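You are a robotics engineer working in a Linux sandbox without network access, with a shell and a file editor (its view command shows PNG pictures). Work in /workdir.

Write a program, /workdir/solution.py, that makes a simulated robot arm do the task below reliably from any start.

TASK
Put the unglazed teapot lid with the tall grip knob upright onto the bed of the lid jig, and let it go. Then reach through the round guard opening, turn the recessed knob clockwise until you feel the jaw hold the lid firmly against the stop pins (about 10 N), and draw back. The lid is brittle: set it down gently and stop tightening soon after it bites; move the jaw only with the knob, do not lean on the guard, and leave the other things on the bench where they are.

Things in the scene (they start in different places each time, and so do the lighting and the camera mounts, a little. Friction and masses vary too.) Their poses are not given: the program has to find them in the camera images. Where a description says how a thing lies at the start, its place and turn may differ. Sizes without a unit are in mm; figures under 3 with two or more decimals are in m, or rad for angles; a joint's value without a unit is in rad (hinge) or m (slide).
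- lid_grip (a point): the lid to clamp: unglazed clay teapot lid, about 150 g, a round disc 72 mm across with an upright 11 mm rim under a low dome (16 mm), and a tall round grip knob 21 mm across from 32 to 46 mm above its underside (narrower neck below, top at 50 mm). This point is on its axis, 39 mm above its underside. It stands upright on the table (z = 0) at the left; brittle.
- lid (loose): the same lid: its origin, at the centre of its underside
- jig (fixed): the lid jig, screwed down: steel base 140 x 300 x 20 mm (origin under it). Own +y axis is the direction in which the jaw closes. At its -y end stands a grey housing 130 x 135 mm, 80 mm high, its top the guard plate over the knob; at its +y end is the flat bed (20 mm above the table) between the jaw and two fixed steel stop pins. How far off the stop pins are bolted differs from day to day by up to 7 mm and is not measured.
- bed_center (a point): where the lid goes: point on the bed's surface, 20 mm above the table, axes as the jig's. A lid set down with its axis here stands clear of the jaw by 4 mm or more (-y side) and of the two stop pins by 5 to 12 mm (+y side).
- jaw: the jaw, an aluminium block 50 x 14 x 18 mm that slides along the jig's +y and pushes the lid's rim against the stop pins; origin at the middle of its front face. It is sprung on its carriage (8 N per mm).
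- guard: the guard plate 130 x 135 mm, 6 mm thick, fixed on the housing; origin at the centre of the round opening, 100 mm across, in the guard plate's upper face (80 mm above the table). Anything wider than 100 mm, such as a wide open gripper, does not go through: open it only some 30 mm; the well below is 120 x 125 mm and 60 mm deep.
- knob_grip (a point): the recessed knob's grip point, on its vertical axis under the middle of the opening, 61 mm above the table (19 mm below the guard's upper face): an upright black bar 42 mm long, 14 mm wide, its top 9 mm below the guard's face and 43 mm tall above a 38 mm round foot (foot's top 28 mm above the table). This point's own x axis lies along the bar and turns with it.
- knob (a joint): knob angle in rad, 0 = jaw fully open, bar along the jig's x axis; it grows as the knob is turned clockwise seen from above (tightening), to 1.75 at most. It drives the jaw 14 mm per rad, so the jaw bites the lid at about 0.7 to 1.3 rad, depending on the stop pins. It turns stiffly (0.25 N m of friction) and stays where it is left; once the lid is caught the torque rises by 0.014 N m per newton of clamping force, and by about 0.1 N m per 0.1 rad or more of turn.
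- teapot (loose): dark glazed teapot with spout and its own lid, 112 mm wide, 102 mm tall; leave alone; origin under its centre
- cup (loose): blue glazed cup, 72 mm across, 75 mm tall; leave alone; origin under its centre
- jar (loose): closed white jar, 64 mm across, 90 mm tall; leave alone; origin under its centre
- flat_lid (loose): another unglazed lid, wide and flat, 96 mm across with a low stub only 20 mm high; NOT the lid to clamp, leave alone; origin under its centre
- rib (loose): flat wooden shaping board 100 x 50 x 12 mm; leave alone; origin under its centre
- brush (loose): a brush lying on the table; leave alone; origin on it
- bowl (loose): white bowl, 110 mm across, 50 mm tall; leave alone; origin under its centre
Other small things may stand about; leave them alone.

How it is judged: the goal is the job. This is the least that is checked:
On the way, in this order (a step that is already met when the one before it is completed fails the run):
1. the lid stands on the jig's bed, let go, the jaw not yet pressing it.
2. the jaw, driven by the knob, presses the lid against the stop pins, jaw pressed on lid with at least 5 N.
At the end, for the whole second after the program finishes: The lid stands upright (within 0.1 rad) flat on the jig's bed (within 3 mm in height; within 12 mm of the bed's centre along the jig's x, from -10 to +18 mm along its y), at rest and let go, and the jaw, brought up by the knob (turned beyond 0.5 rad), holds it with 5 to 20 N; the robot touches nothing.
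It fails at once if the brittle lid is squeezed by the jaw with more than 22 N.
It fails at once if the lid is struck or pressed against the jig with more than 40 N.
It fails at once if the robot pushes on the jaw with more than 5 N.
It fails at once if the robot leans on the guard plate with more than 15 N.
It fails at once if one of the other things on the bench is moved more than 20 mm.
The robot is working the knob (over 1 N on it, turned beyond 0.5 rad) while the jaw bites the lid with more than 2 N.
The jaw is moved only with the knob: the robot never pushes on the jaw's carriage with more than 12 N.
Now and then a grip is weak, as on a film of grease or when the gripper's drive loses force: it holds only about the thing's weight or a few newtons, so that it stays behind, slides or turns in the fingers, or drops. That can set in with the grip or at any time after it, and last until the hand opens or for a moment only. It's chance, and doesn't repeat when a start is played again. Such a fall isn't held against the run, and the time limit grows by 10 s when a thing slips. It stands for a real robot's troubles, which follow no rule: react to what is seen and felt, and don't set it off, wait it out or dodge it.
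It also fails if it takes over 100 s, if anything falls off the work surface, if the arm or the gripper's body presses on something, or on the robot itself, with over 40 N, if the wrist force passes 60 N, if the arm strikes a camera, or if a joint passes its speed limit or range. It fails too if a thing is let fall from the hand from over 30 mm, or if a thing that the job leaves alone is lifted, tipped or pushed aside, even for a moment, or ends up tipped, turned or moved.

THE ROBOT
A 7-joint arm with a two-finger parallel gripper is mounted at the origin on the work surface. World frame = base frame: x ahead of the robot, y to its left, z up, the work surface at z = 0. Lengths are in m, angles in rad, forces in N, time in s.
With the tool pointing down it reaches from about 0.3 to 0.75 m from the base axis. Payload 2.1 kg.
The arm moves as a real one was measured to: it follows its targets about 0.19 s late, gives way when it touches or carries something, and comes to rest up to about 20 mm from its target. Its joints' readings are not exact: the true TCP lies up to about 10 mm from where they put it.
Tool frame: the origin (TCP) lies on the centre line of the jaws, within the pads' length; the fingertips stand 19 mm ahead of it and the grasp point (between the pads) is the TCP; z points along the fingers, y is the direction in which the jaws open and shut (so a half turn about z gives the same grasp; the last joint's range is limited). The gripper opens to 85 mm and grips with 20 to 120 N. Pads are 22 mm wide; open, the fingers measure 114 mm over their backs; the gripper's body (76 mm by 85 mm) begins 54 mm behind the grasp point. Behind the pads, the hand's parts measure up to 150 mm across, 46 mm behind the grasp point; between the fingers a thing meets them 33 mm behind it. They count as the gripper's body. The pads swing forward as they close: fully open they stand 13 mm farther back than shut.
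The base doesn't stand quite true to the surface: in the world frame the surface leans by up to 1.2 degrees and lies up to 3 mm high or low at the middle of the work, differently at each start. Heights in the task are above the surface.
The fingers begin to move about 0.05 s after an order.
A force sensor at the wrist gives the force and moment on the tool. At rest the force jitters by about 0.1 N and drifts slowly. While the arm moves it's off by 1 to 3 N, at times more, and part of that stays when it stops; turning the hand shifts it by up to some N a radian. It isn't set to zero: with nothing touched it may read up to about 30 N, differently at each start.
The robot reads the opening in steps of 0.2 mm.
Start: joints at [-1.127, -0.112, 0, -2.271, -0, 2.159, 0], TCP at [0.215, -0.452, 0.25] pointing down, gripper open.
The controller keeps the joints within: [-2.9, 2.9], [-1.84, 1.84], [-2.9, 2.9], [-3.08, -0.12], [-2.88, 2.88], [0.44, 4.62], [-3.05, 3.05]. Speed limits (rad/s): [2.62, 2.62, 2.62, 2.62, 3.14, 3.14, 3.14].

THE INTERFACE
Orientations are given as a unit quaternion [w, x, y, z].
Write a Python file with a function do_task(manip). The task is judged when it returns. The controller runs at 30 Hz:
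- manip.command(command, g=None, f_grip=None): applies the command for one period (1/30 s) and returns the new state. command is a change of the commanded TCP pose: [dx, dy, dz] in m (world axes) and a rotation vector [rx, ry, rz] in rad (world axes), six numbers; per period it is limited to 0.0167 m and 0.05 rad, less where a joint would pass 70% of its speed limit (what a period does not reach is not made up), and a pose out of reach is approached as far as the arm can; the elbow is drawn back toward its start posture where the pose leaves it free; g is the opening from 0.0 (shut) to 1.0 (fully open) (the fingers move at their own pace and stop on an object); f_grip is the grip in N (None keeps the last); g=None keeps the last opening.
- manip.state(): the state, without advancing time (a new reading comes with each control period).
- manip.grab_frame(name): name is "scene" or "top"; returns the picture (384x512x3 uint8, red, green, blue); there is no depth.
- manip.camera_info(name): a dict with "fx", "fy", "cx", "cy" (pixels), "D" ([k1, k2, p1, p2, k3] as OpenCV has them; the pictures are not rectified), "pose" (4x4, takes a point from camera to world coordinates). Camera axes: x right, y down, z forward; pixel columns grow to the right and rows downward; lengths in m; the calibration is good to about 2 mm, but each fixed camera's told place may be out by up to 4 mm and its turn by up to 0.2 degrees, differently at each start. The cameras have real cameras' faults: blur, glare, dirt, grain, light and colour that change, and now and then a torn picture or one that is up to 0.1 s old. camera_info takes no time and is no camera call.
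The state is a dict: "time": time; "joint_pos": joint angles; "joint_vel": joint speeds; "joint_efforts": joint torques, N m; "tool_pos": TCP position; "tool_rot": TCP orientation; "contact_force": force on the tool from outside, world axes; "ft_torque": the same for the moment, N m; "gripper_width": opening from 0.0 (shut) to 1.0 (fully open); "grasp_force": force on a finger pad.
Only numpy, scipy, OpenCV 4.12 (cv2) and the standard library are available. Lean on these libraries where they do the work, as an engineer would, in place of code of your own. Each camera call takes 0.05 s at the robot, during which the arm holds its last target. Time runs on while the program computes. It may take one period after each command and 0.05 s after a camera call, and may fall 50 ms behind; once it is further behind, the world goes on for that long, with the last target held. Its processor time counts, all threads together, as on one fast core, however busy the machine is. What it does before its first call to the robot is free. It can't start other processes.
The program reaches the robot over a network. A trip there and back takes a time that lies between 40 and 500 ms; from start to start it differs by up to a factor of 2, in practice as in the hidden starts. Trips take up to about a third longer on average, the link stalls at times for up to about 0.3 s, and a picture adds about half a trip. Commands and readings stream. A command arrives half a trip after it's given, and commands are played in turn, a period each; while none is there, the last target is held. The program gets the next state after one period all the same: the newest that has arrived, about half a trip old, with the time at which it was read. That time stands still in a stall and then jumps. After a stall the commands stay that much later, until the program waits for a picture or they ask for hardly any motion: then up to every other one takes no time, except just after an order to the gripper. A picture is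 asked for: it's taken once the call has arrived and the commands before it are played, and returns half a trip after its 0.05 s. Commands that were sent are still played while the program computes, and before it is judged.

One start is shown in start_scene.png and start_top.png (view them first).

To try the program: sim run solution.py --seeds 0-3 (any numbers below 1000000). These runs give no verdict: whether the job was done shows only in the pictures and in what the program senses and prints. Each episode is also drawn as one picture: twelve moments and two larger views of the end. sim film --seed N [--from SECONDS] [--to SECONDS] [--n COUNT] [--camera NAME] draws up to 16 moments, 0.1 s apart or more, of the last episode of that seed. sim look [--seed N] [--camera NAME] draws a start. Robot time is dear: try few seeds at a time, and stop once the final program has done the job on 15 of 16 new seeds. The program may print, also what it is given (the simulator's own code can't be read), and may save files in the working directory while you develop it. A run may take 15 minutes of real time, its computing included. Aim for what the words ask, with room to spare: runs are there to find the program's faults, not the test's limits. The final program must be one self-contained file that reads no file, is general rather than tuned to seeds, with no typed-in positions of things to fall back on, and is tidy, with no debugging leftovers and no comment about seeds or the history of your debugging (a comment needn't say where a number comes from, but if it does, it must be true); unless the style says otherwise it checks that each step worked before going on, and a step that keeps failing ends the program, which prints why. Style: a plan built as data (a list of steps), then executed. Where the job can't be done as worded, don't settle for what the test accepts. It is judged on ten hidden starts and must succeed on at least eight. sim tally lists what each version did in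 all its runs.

View /workdir/start_scene.png

View /workdir/start_top.png

```bash
cd /workdir; ls -la; sim --help; sim run --help; sim look --help; sim film --help; nproc; python3 -c "import cv2,scipy,numpy;print(cv2.__version__,scipy.__version__,numpy.__version__)"
```

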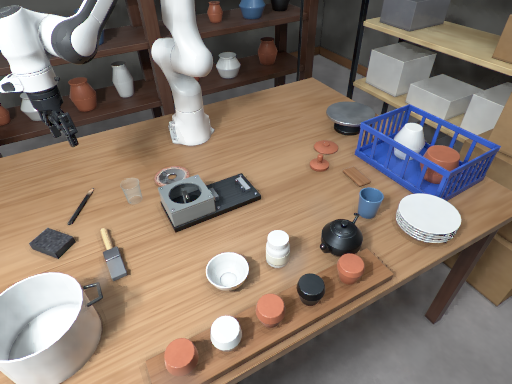

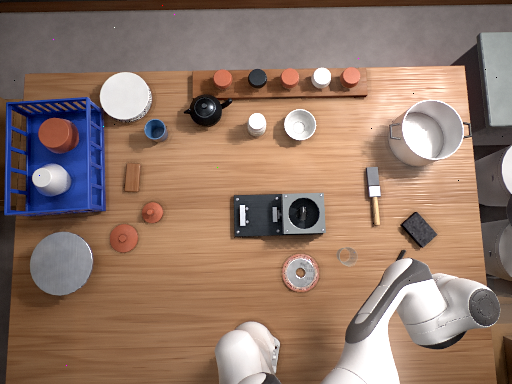

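```text
total 552
drwxr-xr-x  3 agent agent   4096 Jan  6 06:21 .
drwxr-xr-x 23 root  root    4096 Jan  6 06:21 ..
drwxr-xr-x  2 agent agent   4096 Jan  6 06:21 pics
-rw-r--r--  1 agent agent 267069 Jan  1  1970 start_scene.png
-rw-r--r--  1 agent agent 279779 Jan  1  1970 start_top.png
usage: sim [-h] {run,look,film,tally} ...

positional arguments:
  {run,look,film,tally}

options:
  -h, --help            show this help message and exit
usage: sim run [-h] [--seeds SEEDS] [--film] program

positional arguments:
  program

options:
  -h, --help     show this help message and exit
  --seeds SEEDS
  --film
usage: sim look [-h] [--seed SEED] [--camera CAMERA]

options:
  -h, --help       show this help message and exit
  --seed SEED
  --camera CAMERA
usage: sim film [-h] [--seed SEED] [--from START] [--to STOP] [--n N]
                [--camera CAMERA]

options:
  -h, --help       show this help message and exit
  --seed SEED
  --from START
  --to STOP
  --n N
  --camera CAMERA
4
4.12.0 1.16.1 2.3.5
```

```bash
cd /workdir; for s in 1 2 3 4 5 6; do sim look --seed $s --camera top; sim look --seed $s --camera scene; done; ls pics; sim tally
```

```bash
cd /workdir; cat > probe.py <<'E'
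import numpy as np, cv2, pickle, time, os
def do_task(m):
    s=m.state(); print(s)
    d={'s':s}
    for c in ('top','scene'):
        d[c+'_i']=m.camera_info(c); print(d[c+'_i'])
        d[c]=[]
        for k in range(5):
            d[c].append(m.grab_frame(c)); print(m.state()['time'])
    n=len([f for f in os.listdir('.') if f.startswith('probe_')])
    pickle.dump(d,open(f'probe_{n}.pkl','wb'))
E
sim run probe.py --seeds 0; ls . pics
```

```text
picture: /workdir/pics/look_1.png
picture: /workdir/pics/look_2.png
picture: /workdir/pics/look_3.png
picture: /workdir/pics/look_4.png
picture: /workdir/pics/look_5.png
picture: /workdir/pics/look_6.png
picture: /workdir/pics/look_7.png
picture: /workdir/pics/look_8.png
picture: /workdir/pics/look_9.png
picture: /workdir/pics/look_10.png
picture: /workdir/pics/look_11.png
picture: /workdir/pics/look_12.png
look_1.png
look_10.png
look_11.png
look_12.png
look_2.png
look_3.png
look_4.png
look_5.png
look_6.png
look_7.png
look_8.png
look_9.png
no runs yet
```

```text
seed 0: ran (4.5 s)
  peaks (forces smoothed over 0.04 s; joint_speed as a share of its limit): {'wrist_N': 0.05, 'joint_speed': 0.0}
  printed:
    {'time': 0.0, 'joint_pos': array([-1.12701344e+00, -1.07316932e-01,  2.61190814e-05, -2.27053916e+00,
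           -3.24546048e-07,  2.15917101e+00,  2.58137081e-05]), 'joint_vel': array([-7.90268773e-04, -4.02545044e-04, -6.67114661e-04, -4.27563118e-05,
            2.60765553e-04,  1.46763522e-03, -1.03422833e-03]), 'joint_efforts': array([-1.22929853e-01, -2.71860657e+01, -2.29956351e-01,  2.32633555e+01,
            6.67917517e-01,  2.50436927e+00, -5.02659812e-03]), 'tool_pos': array([ 0.21458212, -0.4513326 ,  0.24828937]), 'tool_rot': array([-0.00108065,  0.84538554, -0.53415278, -0.00171327]), 'contact_force': array([ 2.91488135,  5.63922507, -9.44805065]), 'ft_torque': array([ 0.16808568, -0.00654562,  0.04675714]), 'grasp_force': 0.0, 'gripper_width': 1.0007259953161591}
    {'fx': 391.672, 'fy': 391.672, 'cx': 253.02800000000002, 'cy': 173.652, 'D': array([0., 0., 0., 0., 0.]), 'pose': array([[-0.00591396, -0.9922336 ,  0.12424779,  0.38262118],
           [-0.99993847,  0.00703404,  0.00857821, -0.02691901],
           [-0.00938555, -0.12418942, -0.99221414,  1.34305584],
           [ 0.        ,  0.        ,  0.        ,  1.        ]])}
    0.2167
    0.55
    0.8417
    1.1667
    1.475
    {'fx': 342.26, 'fy': 342.26, 'cx': 254.62800000000001, 'cy': 191.772, 'D': array([0., 0., 0., 0., 0.]), 'pose': array([[ 0.46622352,  0.5951027 , -0.65459025,  1.23494527],
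           [ 0.88457759, -0.30307304,  0.35449855, -0.38287472],
           [ 0.01257439, -0.74431143, -0.66771429,  0.7907069 ],
           [ 0.        ,  0.        ,  0.        ,  1.        ]])}
    1.825
    2.1
    2.4583
    2.775
    3.1
1 run
.:
pics
probe.py
probe_0.pkl
start_scene.png
start_top.png

pics:
look_1.png
look_10.png
look_11.png
look_12.png
look_2.png
look_3.png
look_4.png
look_5.png
look_6.png
look_7.png
look_8.png
look_9.png
```

```bash
cd /workdir; python3 -c "
import cv2,numpy as np
a=[cv2.imread(f'pics/look_{i}.png') for i in range(1,13)];print(a[0].shape)
cv2.imwrite('t.png',np.vstack([np.hstack(a[0:6:2]),np.hstack(a[6:12:2])]))
cv2.imwrite('s.png',np.vstack([np.hstack(a[1:6:2]),np.hstack(a[7:12:2])]))
import pickle
d=pickle.load(open('probe_0.pkl','rb'))
t=np.median(d['top'],0).astype('u1')[:,:,::-1];s=np.median(d['scene'],0).astype('u1')[:,:,::-1]
cv2.imwrite('z.png',np.vstack([cv2.resize(t[160:280,90:350],None,fx=6,fy=6,interpolation=cv2.INTER_CUBIC),cv2.resize(s[125:245,120:380],None,fx=6,fy=6,interpolation=cv2.INTER_CUBIC)]))
"
```

View /workdir/t.png

View /workdir/s.png

View /workdir/z.png

```text
(384, 512, 3)
```

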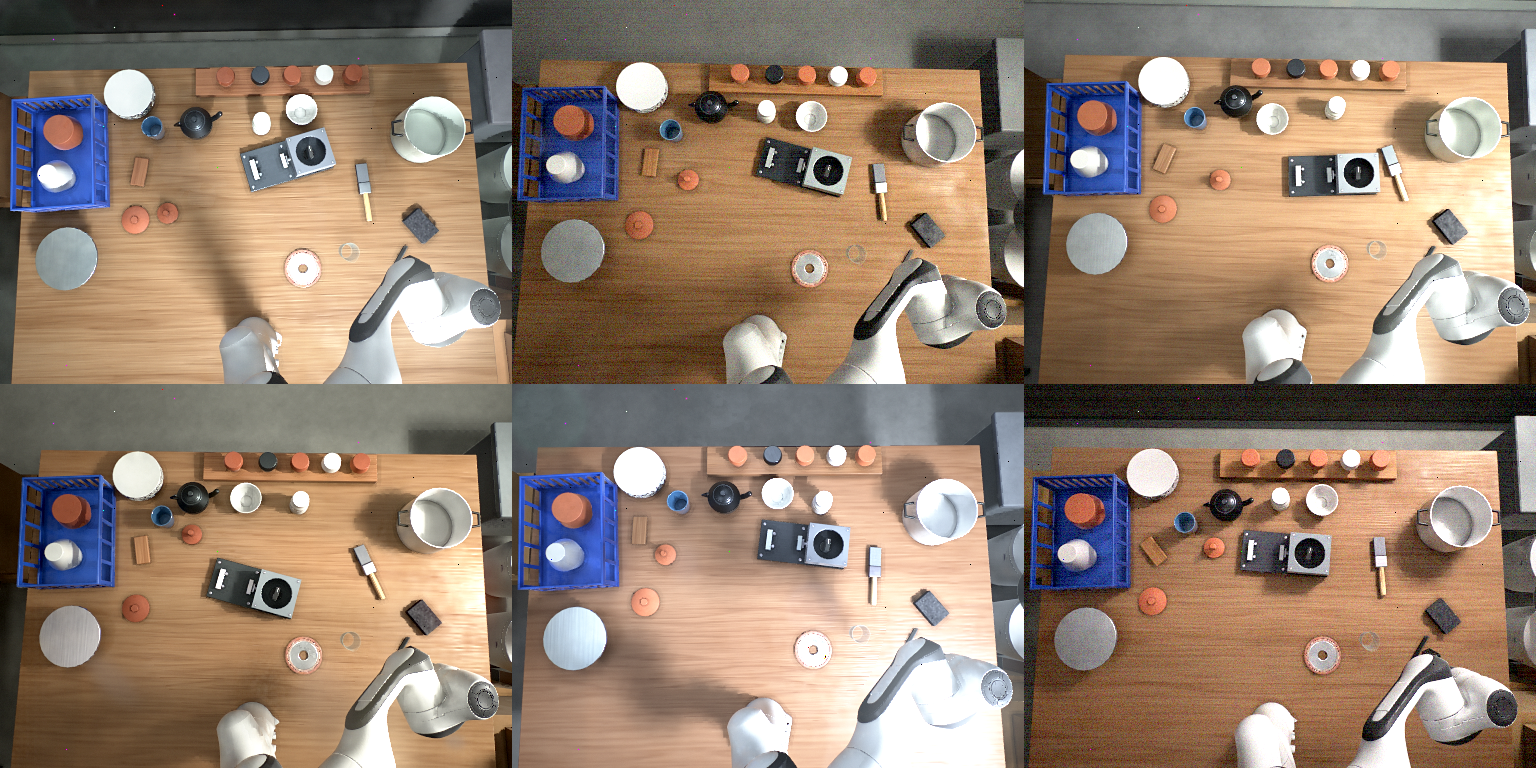

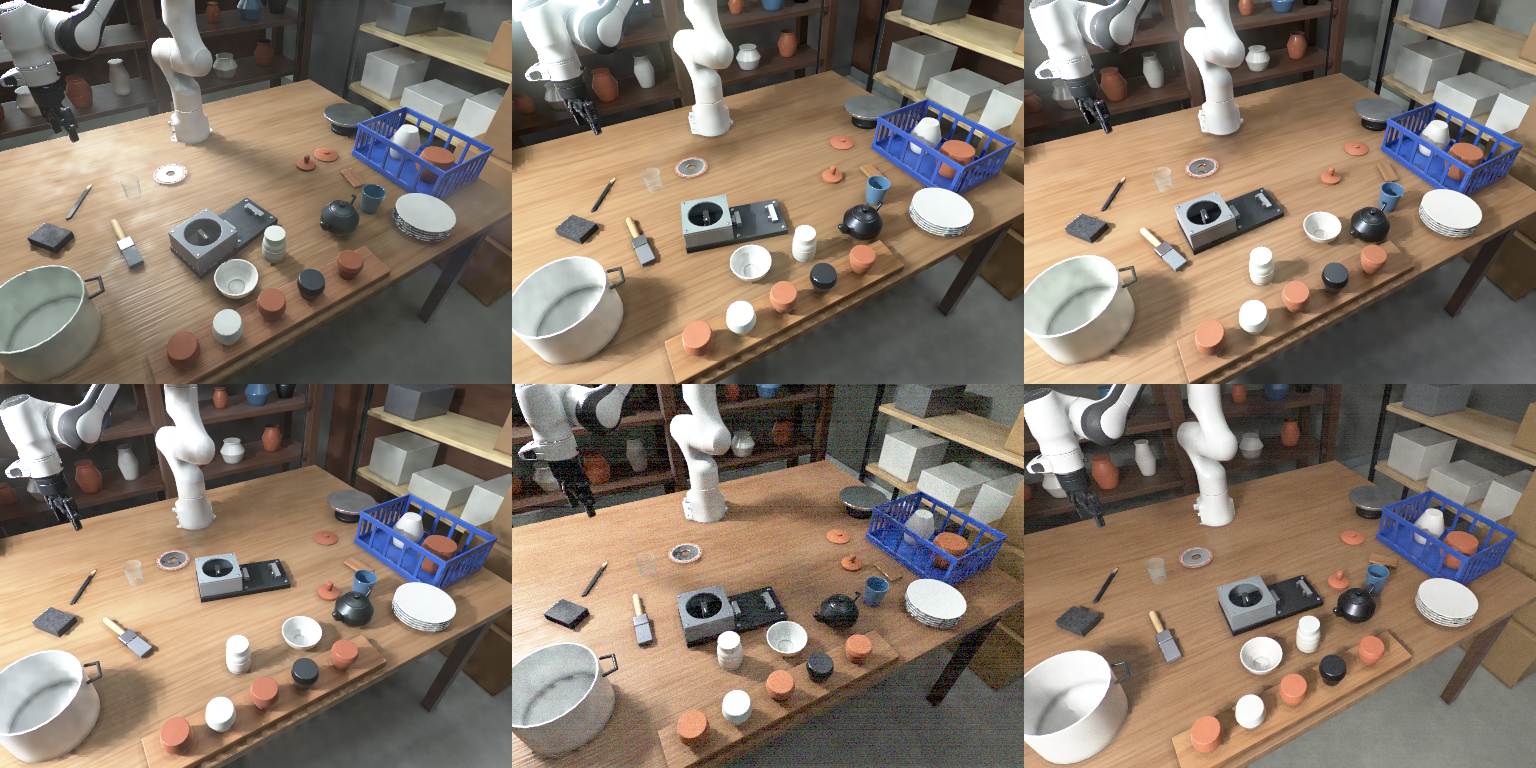

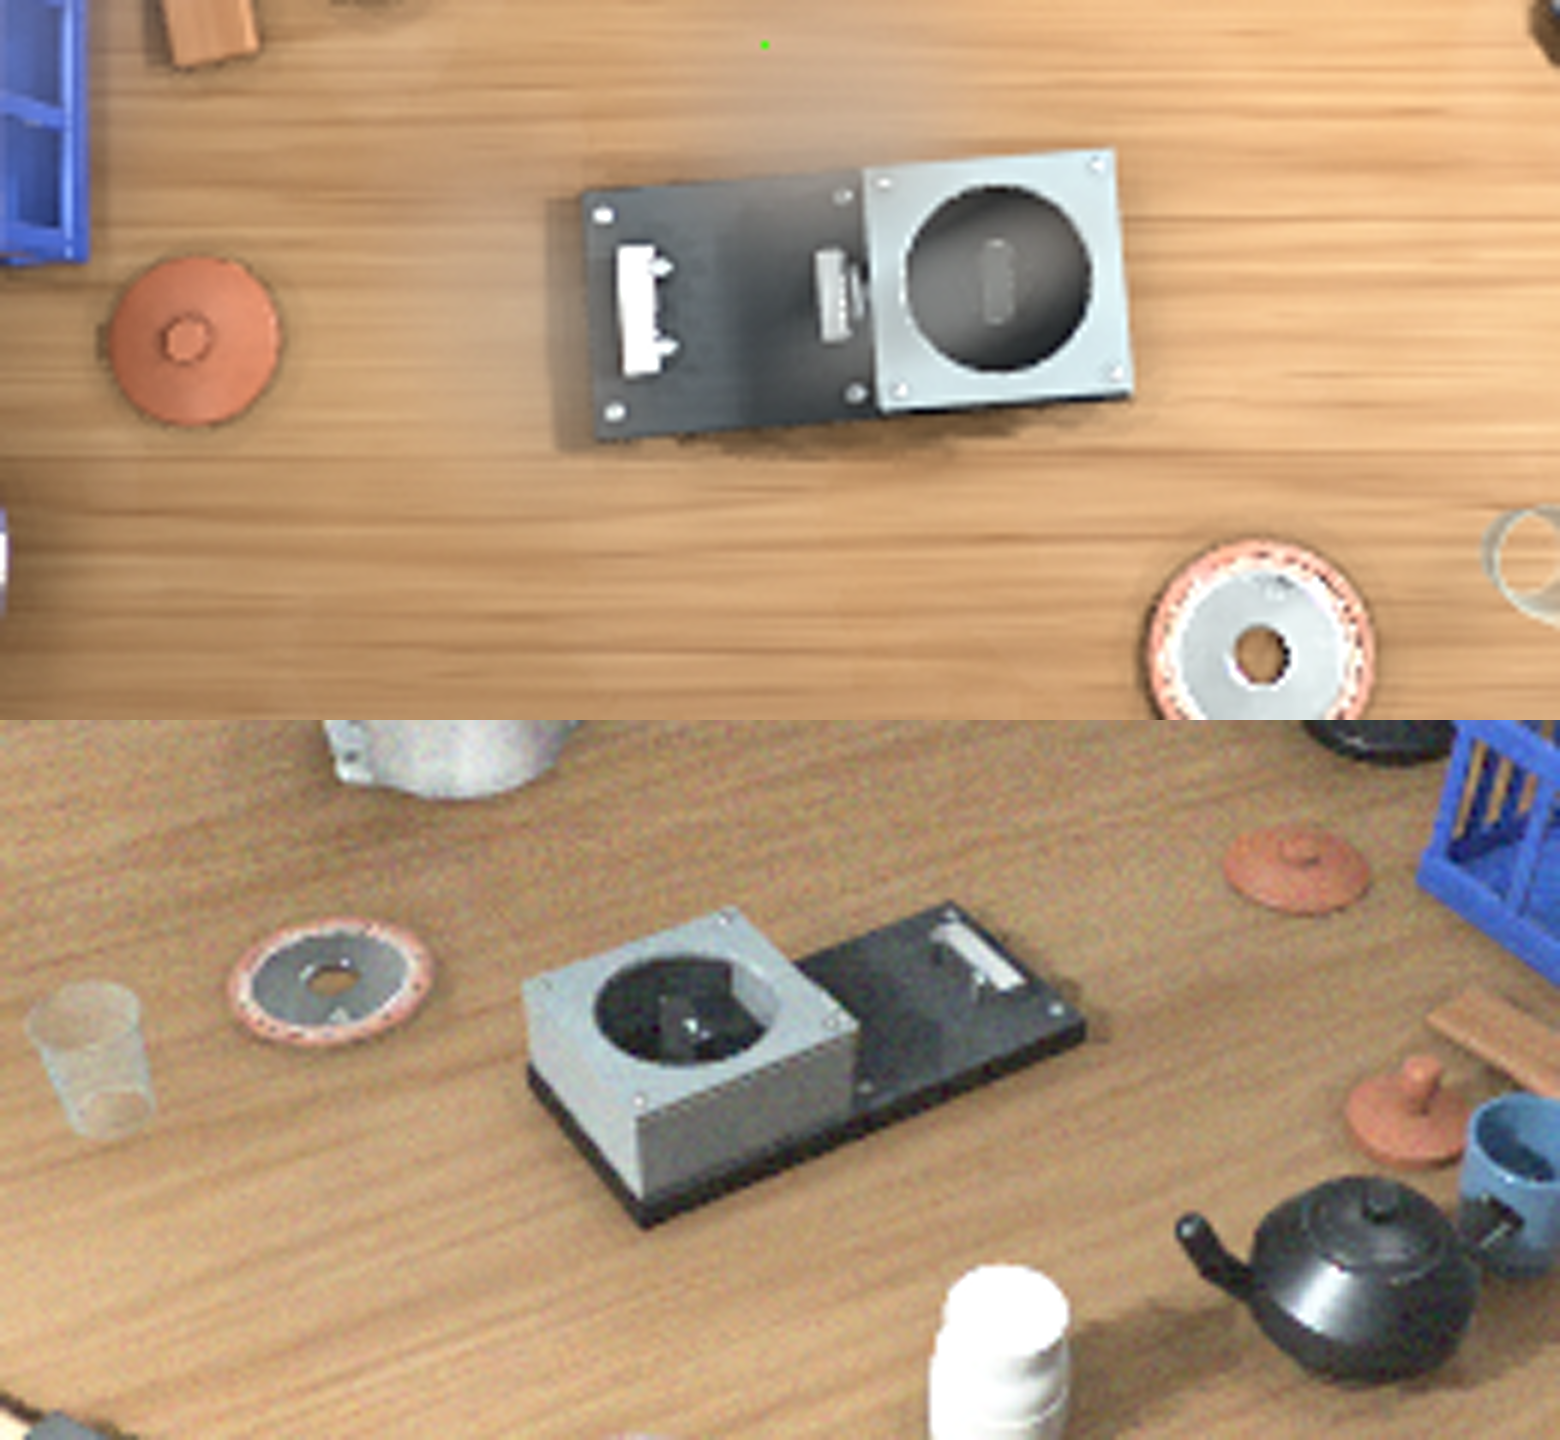

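```bash
cd /workdir; mkdir -p dev; mv probe_0.pkl dev/p0.pkl; cat > probe.py <<'E'
import numpy as np, pickle, os
def do_task(m):
    d={'s':m.state()}
    for c in ('top','scene'):
        d[c+'_i']=m.camera_info(c)
        d[c]=[m.grab_frame(c) for k in range(3)]
    print(m.state()['time'],d['top_i']['D'],d['top_i']['pose'][:3,3],d['top_i']['fx'])
    n=len([f for f in os.listdir('dev') if f.startswith('p') and f.endswith('pkl')])
    pickle.dump(d,open(f'dev/p{n}_{os.getpid()}_{int(abs(d["s"]["contact_force"][0])*1000)}.pkl','wb'))
E
sim run probe.py --seeds 1-5; ls dev
cat > dev/u.py <<'E'
import cv2,numpy as np,pickle,glob
def proj(ci,P):
    T=np.linalg.inv(ci['pose']);Q=P@T[:3,:3].T+T[:3,3]
    return np.stack([ci['fx']*Q[...,0]/Q[...,2]+ci['cx'],ci['fy']*Q[...,1]/Q[...,2]+ci['cy']],-1)
def ortho(im,ci,c,z,half=(.1,.19),res=.00025,yaw=0):
    a,b=np.meshgrid(np.arange(half[0],-half[0],-res),np.arange(half[1],-half[1],-res),indexing='ij')
    P=np.stack([c[0]+a*np.cos(yaw)-b*np.sin(yaw),c[1]+a*np.sin(yaw)+b*np.cos(yaw),np.full_like(a,z)],-1)
    uv=proj(ci,P).astype('f4');return cv2.remap(im,uv[...,0],uv[...,1],cv2.INTER_CUBIC)
def back(ci,uv,z):
    d=ci['pose'][:3,:3]@[(uv[0]-ci['cx'])/ci['fx'],(uv[1]-ci['cy'])/ci['fy'],1];o=ci['pose'][:3,3];return o+d*(z-o[2])/d[2]
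E
cd dev; python3 -c "
from u import *
d=pickle.load(open('p0.pkl','rb'));ci=d['top_i']
f=lambda x,y,z:back(ci,(90+(x+.5)/6-.5,160+(y+.5)/6-.5),z)
for n,x,y,z in [('g',998,278,.08),('g1',864,169,.08),('g2',1114,150,.08),('g3',1133,393,.08),('g4',880,411,.08),('b1',583,191,.02),('b2',598,441,.02),('pin',662,267,.035),('pin',667,346,.035),('jaw',815,252,.038),('jaw',822,340,.038),('knob',997,282,.071),('flat',195,341,.005)]: print(n,f(x,y,z).round(4))
"
```

```text
seed 1: ran (2.66 s)
  peaks (forces smoothed over 0.04 s; joint_speed as a share of its limit): {'wrist_N': 0.05, 'joint_speed': 0.0}
  printed:
    1.3 [0. 0. 0. 0. 0.] [ 3.89729476e-01 -6.53870801e-04  1.36560060e+00] 391.672
seed 2: ran (3.02 s)
  peaks (forces smoothed over 0.04 s; joint_speed as a share of its limit): {'wrist_N': 0.07, 'joint_speed': 0.0}
  printed:
    1.6417 [0. 0. 0. 0. 0.] [ 0.37199457 -0.00318927  1.36520382] 391.672
seed 3: ran (2.67 s)
  peaks (forces smoothed over 0.04 s; joint_speed as a share of its limit): {'wrist_N': 0.07, 'joint_speed': 0.0}
  printed:
    1.3083 [0. 0. 0. 0. 0.] [ 0.36296822 -0.00901909  1.36205066] 391.672
seed 4: ran (3.01 s)
  peaks (forces smoothed over 0.04 s; joint_speed as a share of its limit): {'wrist_N': 0.06, 'joint_speed': 0.0}
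  printed:
    1.6417 [0. 0. 0. 0. 0.] [ 0.38387349 -0.01012804  1.37229269] 391.672
seed 5: ran (3.17 s)
  peaks (forces smoothed over 0.04 s; joint_speed as a share of its limit): {'wrist_N': 0.05, 'joint_speed': 0.0}
  printed:
    1.775 [0. 0. 0. 0. 0.] [ 0.37654083 -0.01292585  1.35373023] 391.672
5 run
p0.pkl
p1_2124_2653.pkl
p2_2129_6590.pkl
p3_2126_849.pkl
p4_2123_217.pkl
p5_3340_1305.pkl
g [ 0.4361 -0.0247  0.08  ]
g1 [0.4952 0.0472 0.08  ]
g2 [ 0.5046 -0.0877  0.08  ]
g3 [ 0.3746 -0.0962  0.08  ]
g4 [0.3659 0.0387 0.08  ]
b1 [0.4892 0.2096 0.02  ]
b2 [0.3494 0.1991 0.02  ]
pin [0.4453 0.1623 0.035 ]
pin [0.4016 0.159  0.035 ]
jaw [0.4529 0.0769 0.038 ]
jaw [0.4043 0.0729 0.038 ]
knob [ 0.4344 -0.0241  0.071 ]
flat [0.4065 0.4317 0.005 ]
```

```bash
cd /workdir; cat > dev/vis.py <<'E'
import cv2
import numpy as np
from scipy.ndimage import map_coordinates
from scipy.optimize import least_squares
from scipy.spatial.transform import Rotation

# ---- Geometry, m. The jig frame here has its origin on the table under the guard opening. ----
BED_Z, GUARD_Z, OPENING_R = 0.020, 0.080, 0.050
HOUSING = np.array([[-0.065, -0.0675, 0.0], [0.065, 0.0675, GUARD_Z]])
BASE = np.array([[-0.070, -0.070, 0.0], [0.070, 0.230, BED_Z]])
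LID_R, LID_RIM, LID_HEAD_R, LID_GRIP_Z = 0.036, 0.011, 0.0105, 0.039
UP = np.array([0.0, 0.0, 1.0])


class Failure(Exception):
    """A step did not do what it should."""


class Frame:
    """A rigid pose: position and rotation."""

    def __init__(self, pos, rot):
        self.pos, self.rot = np.array(pos, float), rot

    def out(self, points):
        return self.rot.apply(points) + self.pos

    def into(self, points):
        return self.rot.inv().apply(points - self.pos)

    @property
    def yaw(self):
        return self.rot.as_euler("ZYX")[0]


def turn(yaw):
    return Rotation.from_rotvec(UP * yaw)


class View:
    """A picture with its camera's calibration."""

    def __init__(self, info, frames):
        self.image = np.median(frames, axis=0).astype(np.float32)
        self.K = np.array([[info["fx"], 0, info["cx"]], [0, info["fy"], info["cy"]], [0, 0, 1.0]])
        self.D = np.asarray(info["D"], float)
        pose = np.asarray(info["pose"])
        self.eye, self.axes = pose[:3, 3], pose[:3, :3]

    def project(self, points):
        local = (np.reshape(points, (-1, 3)) - self.eye) @ self.axes
        if self.D.any():
            pixels = cv2.projectPoints(local, np.zeros(3), np.zeros(3), self.K, self.D)[0]
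        else:
            pixels = (local / local[:, 2:]) @ self.K[:2].T
        return pixels.reshape(np.shape(points)[:-1] + (2,))

    def plan(self, layer, z, lo, hi, step):
        """Resample a layer onto the plane at height z. Returns the map and its world points."""
        x, y = np.meshgrid(np.arange(lo[0], hi[0], step), np.arange(lo[1], hi[1], step), indexing="ij")
        points = np.dstack([x, y, np.full_like(x, z)])
        pixels = self.project(points).astype(np.float32)
        return cv2.remap(layer, pixels, None, cv2.INTER_LINEAR, borderMode=cv2.BORDER_REPLICATE), points

    def redness(self):
        r, g, _ = np.moveaxis(self.image, 2, 0)
        return (r - g) / (r + g + 30.0)


def find_edges(layer, pixels, normals, reach):
    """Along each normal, the offset in pixels at which the layer falls fastest, and how fast."""
    step = 0.25
    s = np.arange(-reach - 0.75, reach + 0.76, step)
    along = normals[:, ::-1] * [1, -1]
    profile = 0.0
    for side in (-1.0, 0.0, 1.0):
        at = (pixels + side * along)[:, None] + s[:, None] * normals[:, None]
        profile = profile + map_coordinates(layer, [at[..., 1], at[..., 0]], order=1, mode="nearest") / 3
    fall, s = profile[:, :-6] - profile[:, 6:], s[3:-3]
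    peak = fall.max(axis=1)
    near = np.abs(s - s[fall.argmax(axis=1), None]) < 1.3
    weight = np.clip(fall - 0.6 * peak[:, None], 0, None) * near + 1e-12
    return weight @ s / weight.sum(axis=1), peak


def fit_outline(view, outline, start, spread, reaches):
    """Fit a model's parameters to the edges in a view.

    outline(params) gives groups of (layer, points, outward directions, visible); the layer falls across
    the edge. Returns the parameters and the share of the visible outline that lies on an edge.
    """
    start, spread = np.asarray(start, float), np.asarray(spread, float)
    params = start
    for reach in reaches:
        found = []
        for layer, points, outward, visible in outline(params):
            pixels = view.project(points)
            tangent = view.project(points + 1e-3 * np.cross(UP, outward)) - pixels
            normals = tangent[:, ::-1] * [1, -1] / np.linalg.norm(tangent, axis=1, keepdims=True)
            normals *= np.sign(np.sum(normals * (view.project(points + 1e-3 * outward) - pixels), axis=1))[:, None]
            offset, strength = find_edges(layer, pixels, normals, reach)
            typical = max(np.median(strength[visible]), 1e-6) if visible.any() else 1.0
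            weight = np.clip(strength / typical, 0, 1) * visible
            found.append((pixels + offset[:, None] * normals, normals, weight, visible))
        edges, normals, weight, visible = map(np.concatenate, zip(*found))

        def misfit(p):
            points = np.concatenate([group[1] for group in outline(p)])
            return np.sum((view.project(points) - edges) * normals, axis=1)

        params = least_squares(lambda p: np.r_[misfit(p) * weight, 0.3 * (p - start) / spread], params,
                               x_scale=spread, loss="soft_l1", f_scale=0.3, max_nfev=8).x
    return params, np.mean(((np.abs(misfit(params)) < 0.8) & (weight > 0.3))[visible])


def circle(radius, z, count):
    angle = np.linspace(0, 2 * np.pi, count, endpoint=False)
    outward = np.c_[np.cos(angle), np.sin(angle), 0 * angle]
    return radius * outward + UP * z, outward


def rectangle(box):
    """Points along the top edges of a box, and their outward directions."""
    points, outward = [], []
    for axis in (0, 1):
        for side in (0, 1):
            run = np.arange(box[0, 1 - axis] + 0.008, box[1, 1 - axis] - 0.007, 0.006)
            edge = np.tile(box[1], (len(run), 1))
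            edge[:, axis], edge[:, 1 - axis] = box[side, axis], run
            points.append(edge)
            outward.append(np.tile(np.eye(3)[axis] * (2 * side - 1), (len(run), 1)))
    return np.concatenate(points), np.concatenate(outward)


def hidden_by(box, points, eye, margin):
    """Which points have the (slightly grown) box between them and the eye."""
    ends = (box[:, None] + np.array([-margin, margin])[:, None, None] - points) / (eye - points)
    return np.maximum(ends.min(axis=0).max(axis=1), 0.0) < ends.max(axis=0).min(axis=1)


def search_jig(view):
    """Rough pose of the jig: a bright plate with a dark opening, next to a dark bed."""
    step, half = 0.004, 0.23
    blue, points = view.plan(np.sqrt(view.image[..., 2]), GUARD_Z, (0.05, -0.7), (1.0, 0.7), step)
    red, _ = view.plan(np.sqrt(view.image[..., 0]), GUARD_Z, (0.05, -0.7), (1.0, 0.7), step)
    n = int(half / step)
    u, v = np.mgrid[-n:n + 1, -n:n + 1] * step
    best = (-1.0, None)
    for yaw in np.arange(-np.pi, np.pi, 0.1):
        x, y = u * np.cos(yaw) + v * np.sin(yaw), v * np.cos(yaw) - u * np.sin(yaw)
        housing = (np.abs(x) < 0.063) & (np.abs(y) < 0.065)
        hole = np.hypot(x, y) < OPENING_R
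        bed = (np.abs(x) < 0.063) & (y > 0.07) & (y < 0.215)
        around = (np.abs(x) < 0.09) & (y > 0.07) & (y < 0.23) & ~bed
        score = 0.0
        for layer, bright, dark in ((blue, housing & ~hole, hole), (red, around, bed)):
            kernel = (bright / bright.sum() - dark / dark.sum()).astype(np.float32)
            score = score + np.sqrt(np.clip(cv2.filter2D(layer, -1, kernel), 0, None))
        at = np.unravel_index(score.argmax(), score.shape)
        if score[at] > best[0]:
            best = (score[at], Frame(points[at] * [1, 1, 0], turn(yaw)))
    return best[1]


def fit_jig(view, guess, reaches=(4, 2.5, 1.5, 1.5)):
    """The jig's pose as this camera sees it, from the outlines of opening, guard plate and base."""
    blue, red = view.image[..., 2], view.image[..., 0]
    eye = guess.into(view.eye)
    hole, hole_out = circle(OPENING_R, GUARD_Z, 48)
    plate, plate_out = rectangle(HOUSING)
    base, base_out = rectangle(BASE)
    base[np.sum((eye - base) * base_out, axis=1) > 0, 2] = 0.0
    rays = (eye - hole) / np.linalg.norm(eye - hole, axis=1, keepdims=True)
    groups = [(-blue, hole, hole_out, np.sum(rays * hole_out, axis=1) > -0.2),
              (blue, plate, plate_out, np.ones(len(plate), bool)),
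              (-red, base, base_out, ~hidden_by(HOUSING, base, eye, 0.004))]

    def pose(p):
        return Frame(guess.pos + p[:3], Rotation.from_rotvec(p[3:6]) * guess.rot)

    def outline(p):
        frame = pose(p)
        return [(layer, frame.out(points + grow * p[6] * outward), frame.rot.apply(outward), visible)
                for (layer, points, outward, visible), grow in zip(groups, (-1, 1, -1))]

    params, quality = fit_outline(view, outline, np.zeros(7), [0.02, 0.02, 0.004, 0.008, 0.008, 0.1, 0.0005], reaches)
    return pose(params), quality
E
cd dev; cat > t1.py <<'E'
from vis import *
import pickle,glob,time
rows=[];acc=[]
for f in sorted(glob.glob('p[0-9]*.pkl')):
    d=pickle.load(open(f,'rb'))
    T=View(d['top_i'],d['top'][:3]);S=View(d['scene_i'],d['scene'][:3])
    t=time.time();g=search_jig(T);t1=time.time();jt,q=fit_jig(T,g);t2=time.time();js,q2=fit_jig(S,jt)
    print(f,g.pos.round(3),jt.pos.round(4),jt.rot.as_euler('ZYX').round(3),round(q,2),'|',((js.pos-jt.pos)*1e3).round(1),js.rot.as_euler('ZYX').round(3),round(q2,2),round(t1-t,2),round(t2-t1,2))
    a,b=np.meshgrid(np.arange(-.08,.08,.00025),np.arange(-.08,.24,.00025),indexing='ij')
    o=[]
    for V,j in((T,jt),(S,js)):
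        P=j.out(np.c_[a.ravel(),b.ravel(),np.full(a.size,.036)]).reshape(a.shape+(3,))
        o.append(cv2.remap(V.image,V.project(P).astype('f4'),None,cv2.INTER_CUBIC))
    acc.append(o[0])
    r=[]
    for V,j in((T,jt),(S,js)):
        c=V.project(j.out(np.array([0,.08,.04]))).astype(int)-[64,40]
        im=cv2.resize(V.image[c[1]:c[1]+80,c[0]:c[0]+128],None,fx=4,fy=4,interpolation=cv2.INTER_CUBIC).clip(0,255).astype('u1')
        for p in V.project(j.out(np.r_[circle(.05,.08,48)[0],rectangle(HOUSING)[0],rectangle(BASE)[0]])):
            cv2.circle(im,tuple(((p-c+.5)*4-.5).round().astype(int)),1,(0,255,0),-1)
        r.append(im)
    rows.append(np.vstack(r))
cv2.imwrite('../z.png',np.vstack([np.hstack(rows[:3]),np.hstack(rows[3:6])])[...,::-1])
m=np.mean(acc,0).clip(0,255).astype('u1')
for y in range(0,1280,40): cv2.line(m,(y,0),(y,12),(255,0,0)); cv2.line(m,(y,314),(y,326),(255,0,0)); cv2.putText(m,str(y//4-80),(y,24),0,.35,(255,255,0))
cv2.imwrite('../t.png',m[...,::-1])
E
python3 t1.py
```

View /workdir/z.png

View /workdir/t.png

```text
p0.pkl [ 0.434 -0.024  0.   ] [ 0.4351 -0.0237  0.0104] [0.071 0.007 0.007] 0.99 | [-3.9 -1.5 -1. ] [ 0.073 -0.002  0.015] 0.89 0.77 0.09
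p1_2124_2653.pkl [ 0.53  -0.256  0.   ] [ 0.5311 -0.2559  0.0006] [ 0.047 -0.018  0.004] 0.91 | [ 6.1 -0.7 -0.2] [ 0.046 -0.031  0.011] 0.88 0.8 0.06
p2_2129_6590.pkl [ 0.43  -0.076  0.   ] [ 0.4261 -0.0736  0.0099] [-0.255  0.021 -0.005] 0.96 | [-2.1  1.3 -5.6] [-0.249  0.014 -0.006] 1.0 0.74 0.06
p3_2126_849.pkl [ 0.614 -0.196  0.   ] [ 0.612  -0.1944  0.0046] [ 0.248 -0.007  0.001] 0.91 | [ 6.9 -8.9 -6.3] [ 0.275  0.007 -0.003] 0.88 0.78 0.09
p4_2123_217.pkl [ 0.558 -0.22   0.   ] [ 0.5588 -0.2223 -0.0017] [-0.244 -0.007  0.006] 0.97 | [-9.6  3.9 -7. ] [-0.245  0.     0.018] 0.92 0.8 0.07
p5_3340_1305.pkl [ 0.574 -0.22   0.   ] [ 0.5733 -0.2187  0.0029] [-0.137 -0.033  0.009] 0.91 | [ 3.8 -4.  -5.4] [-0.121  0.     0.009] 0.92 0.73 0.07
```

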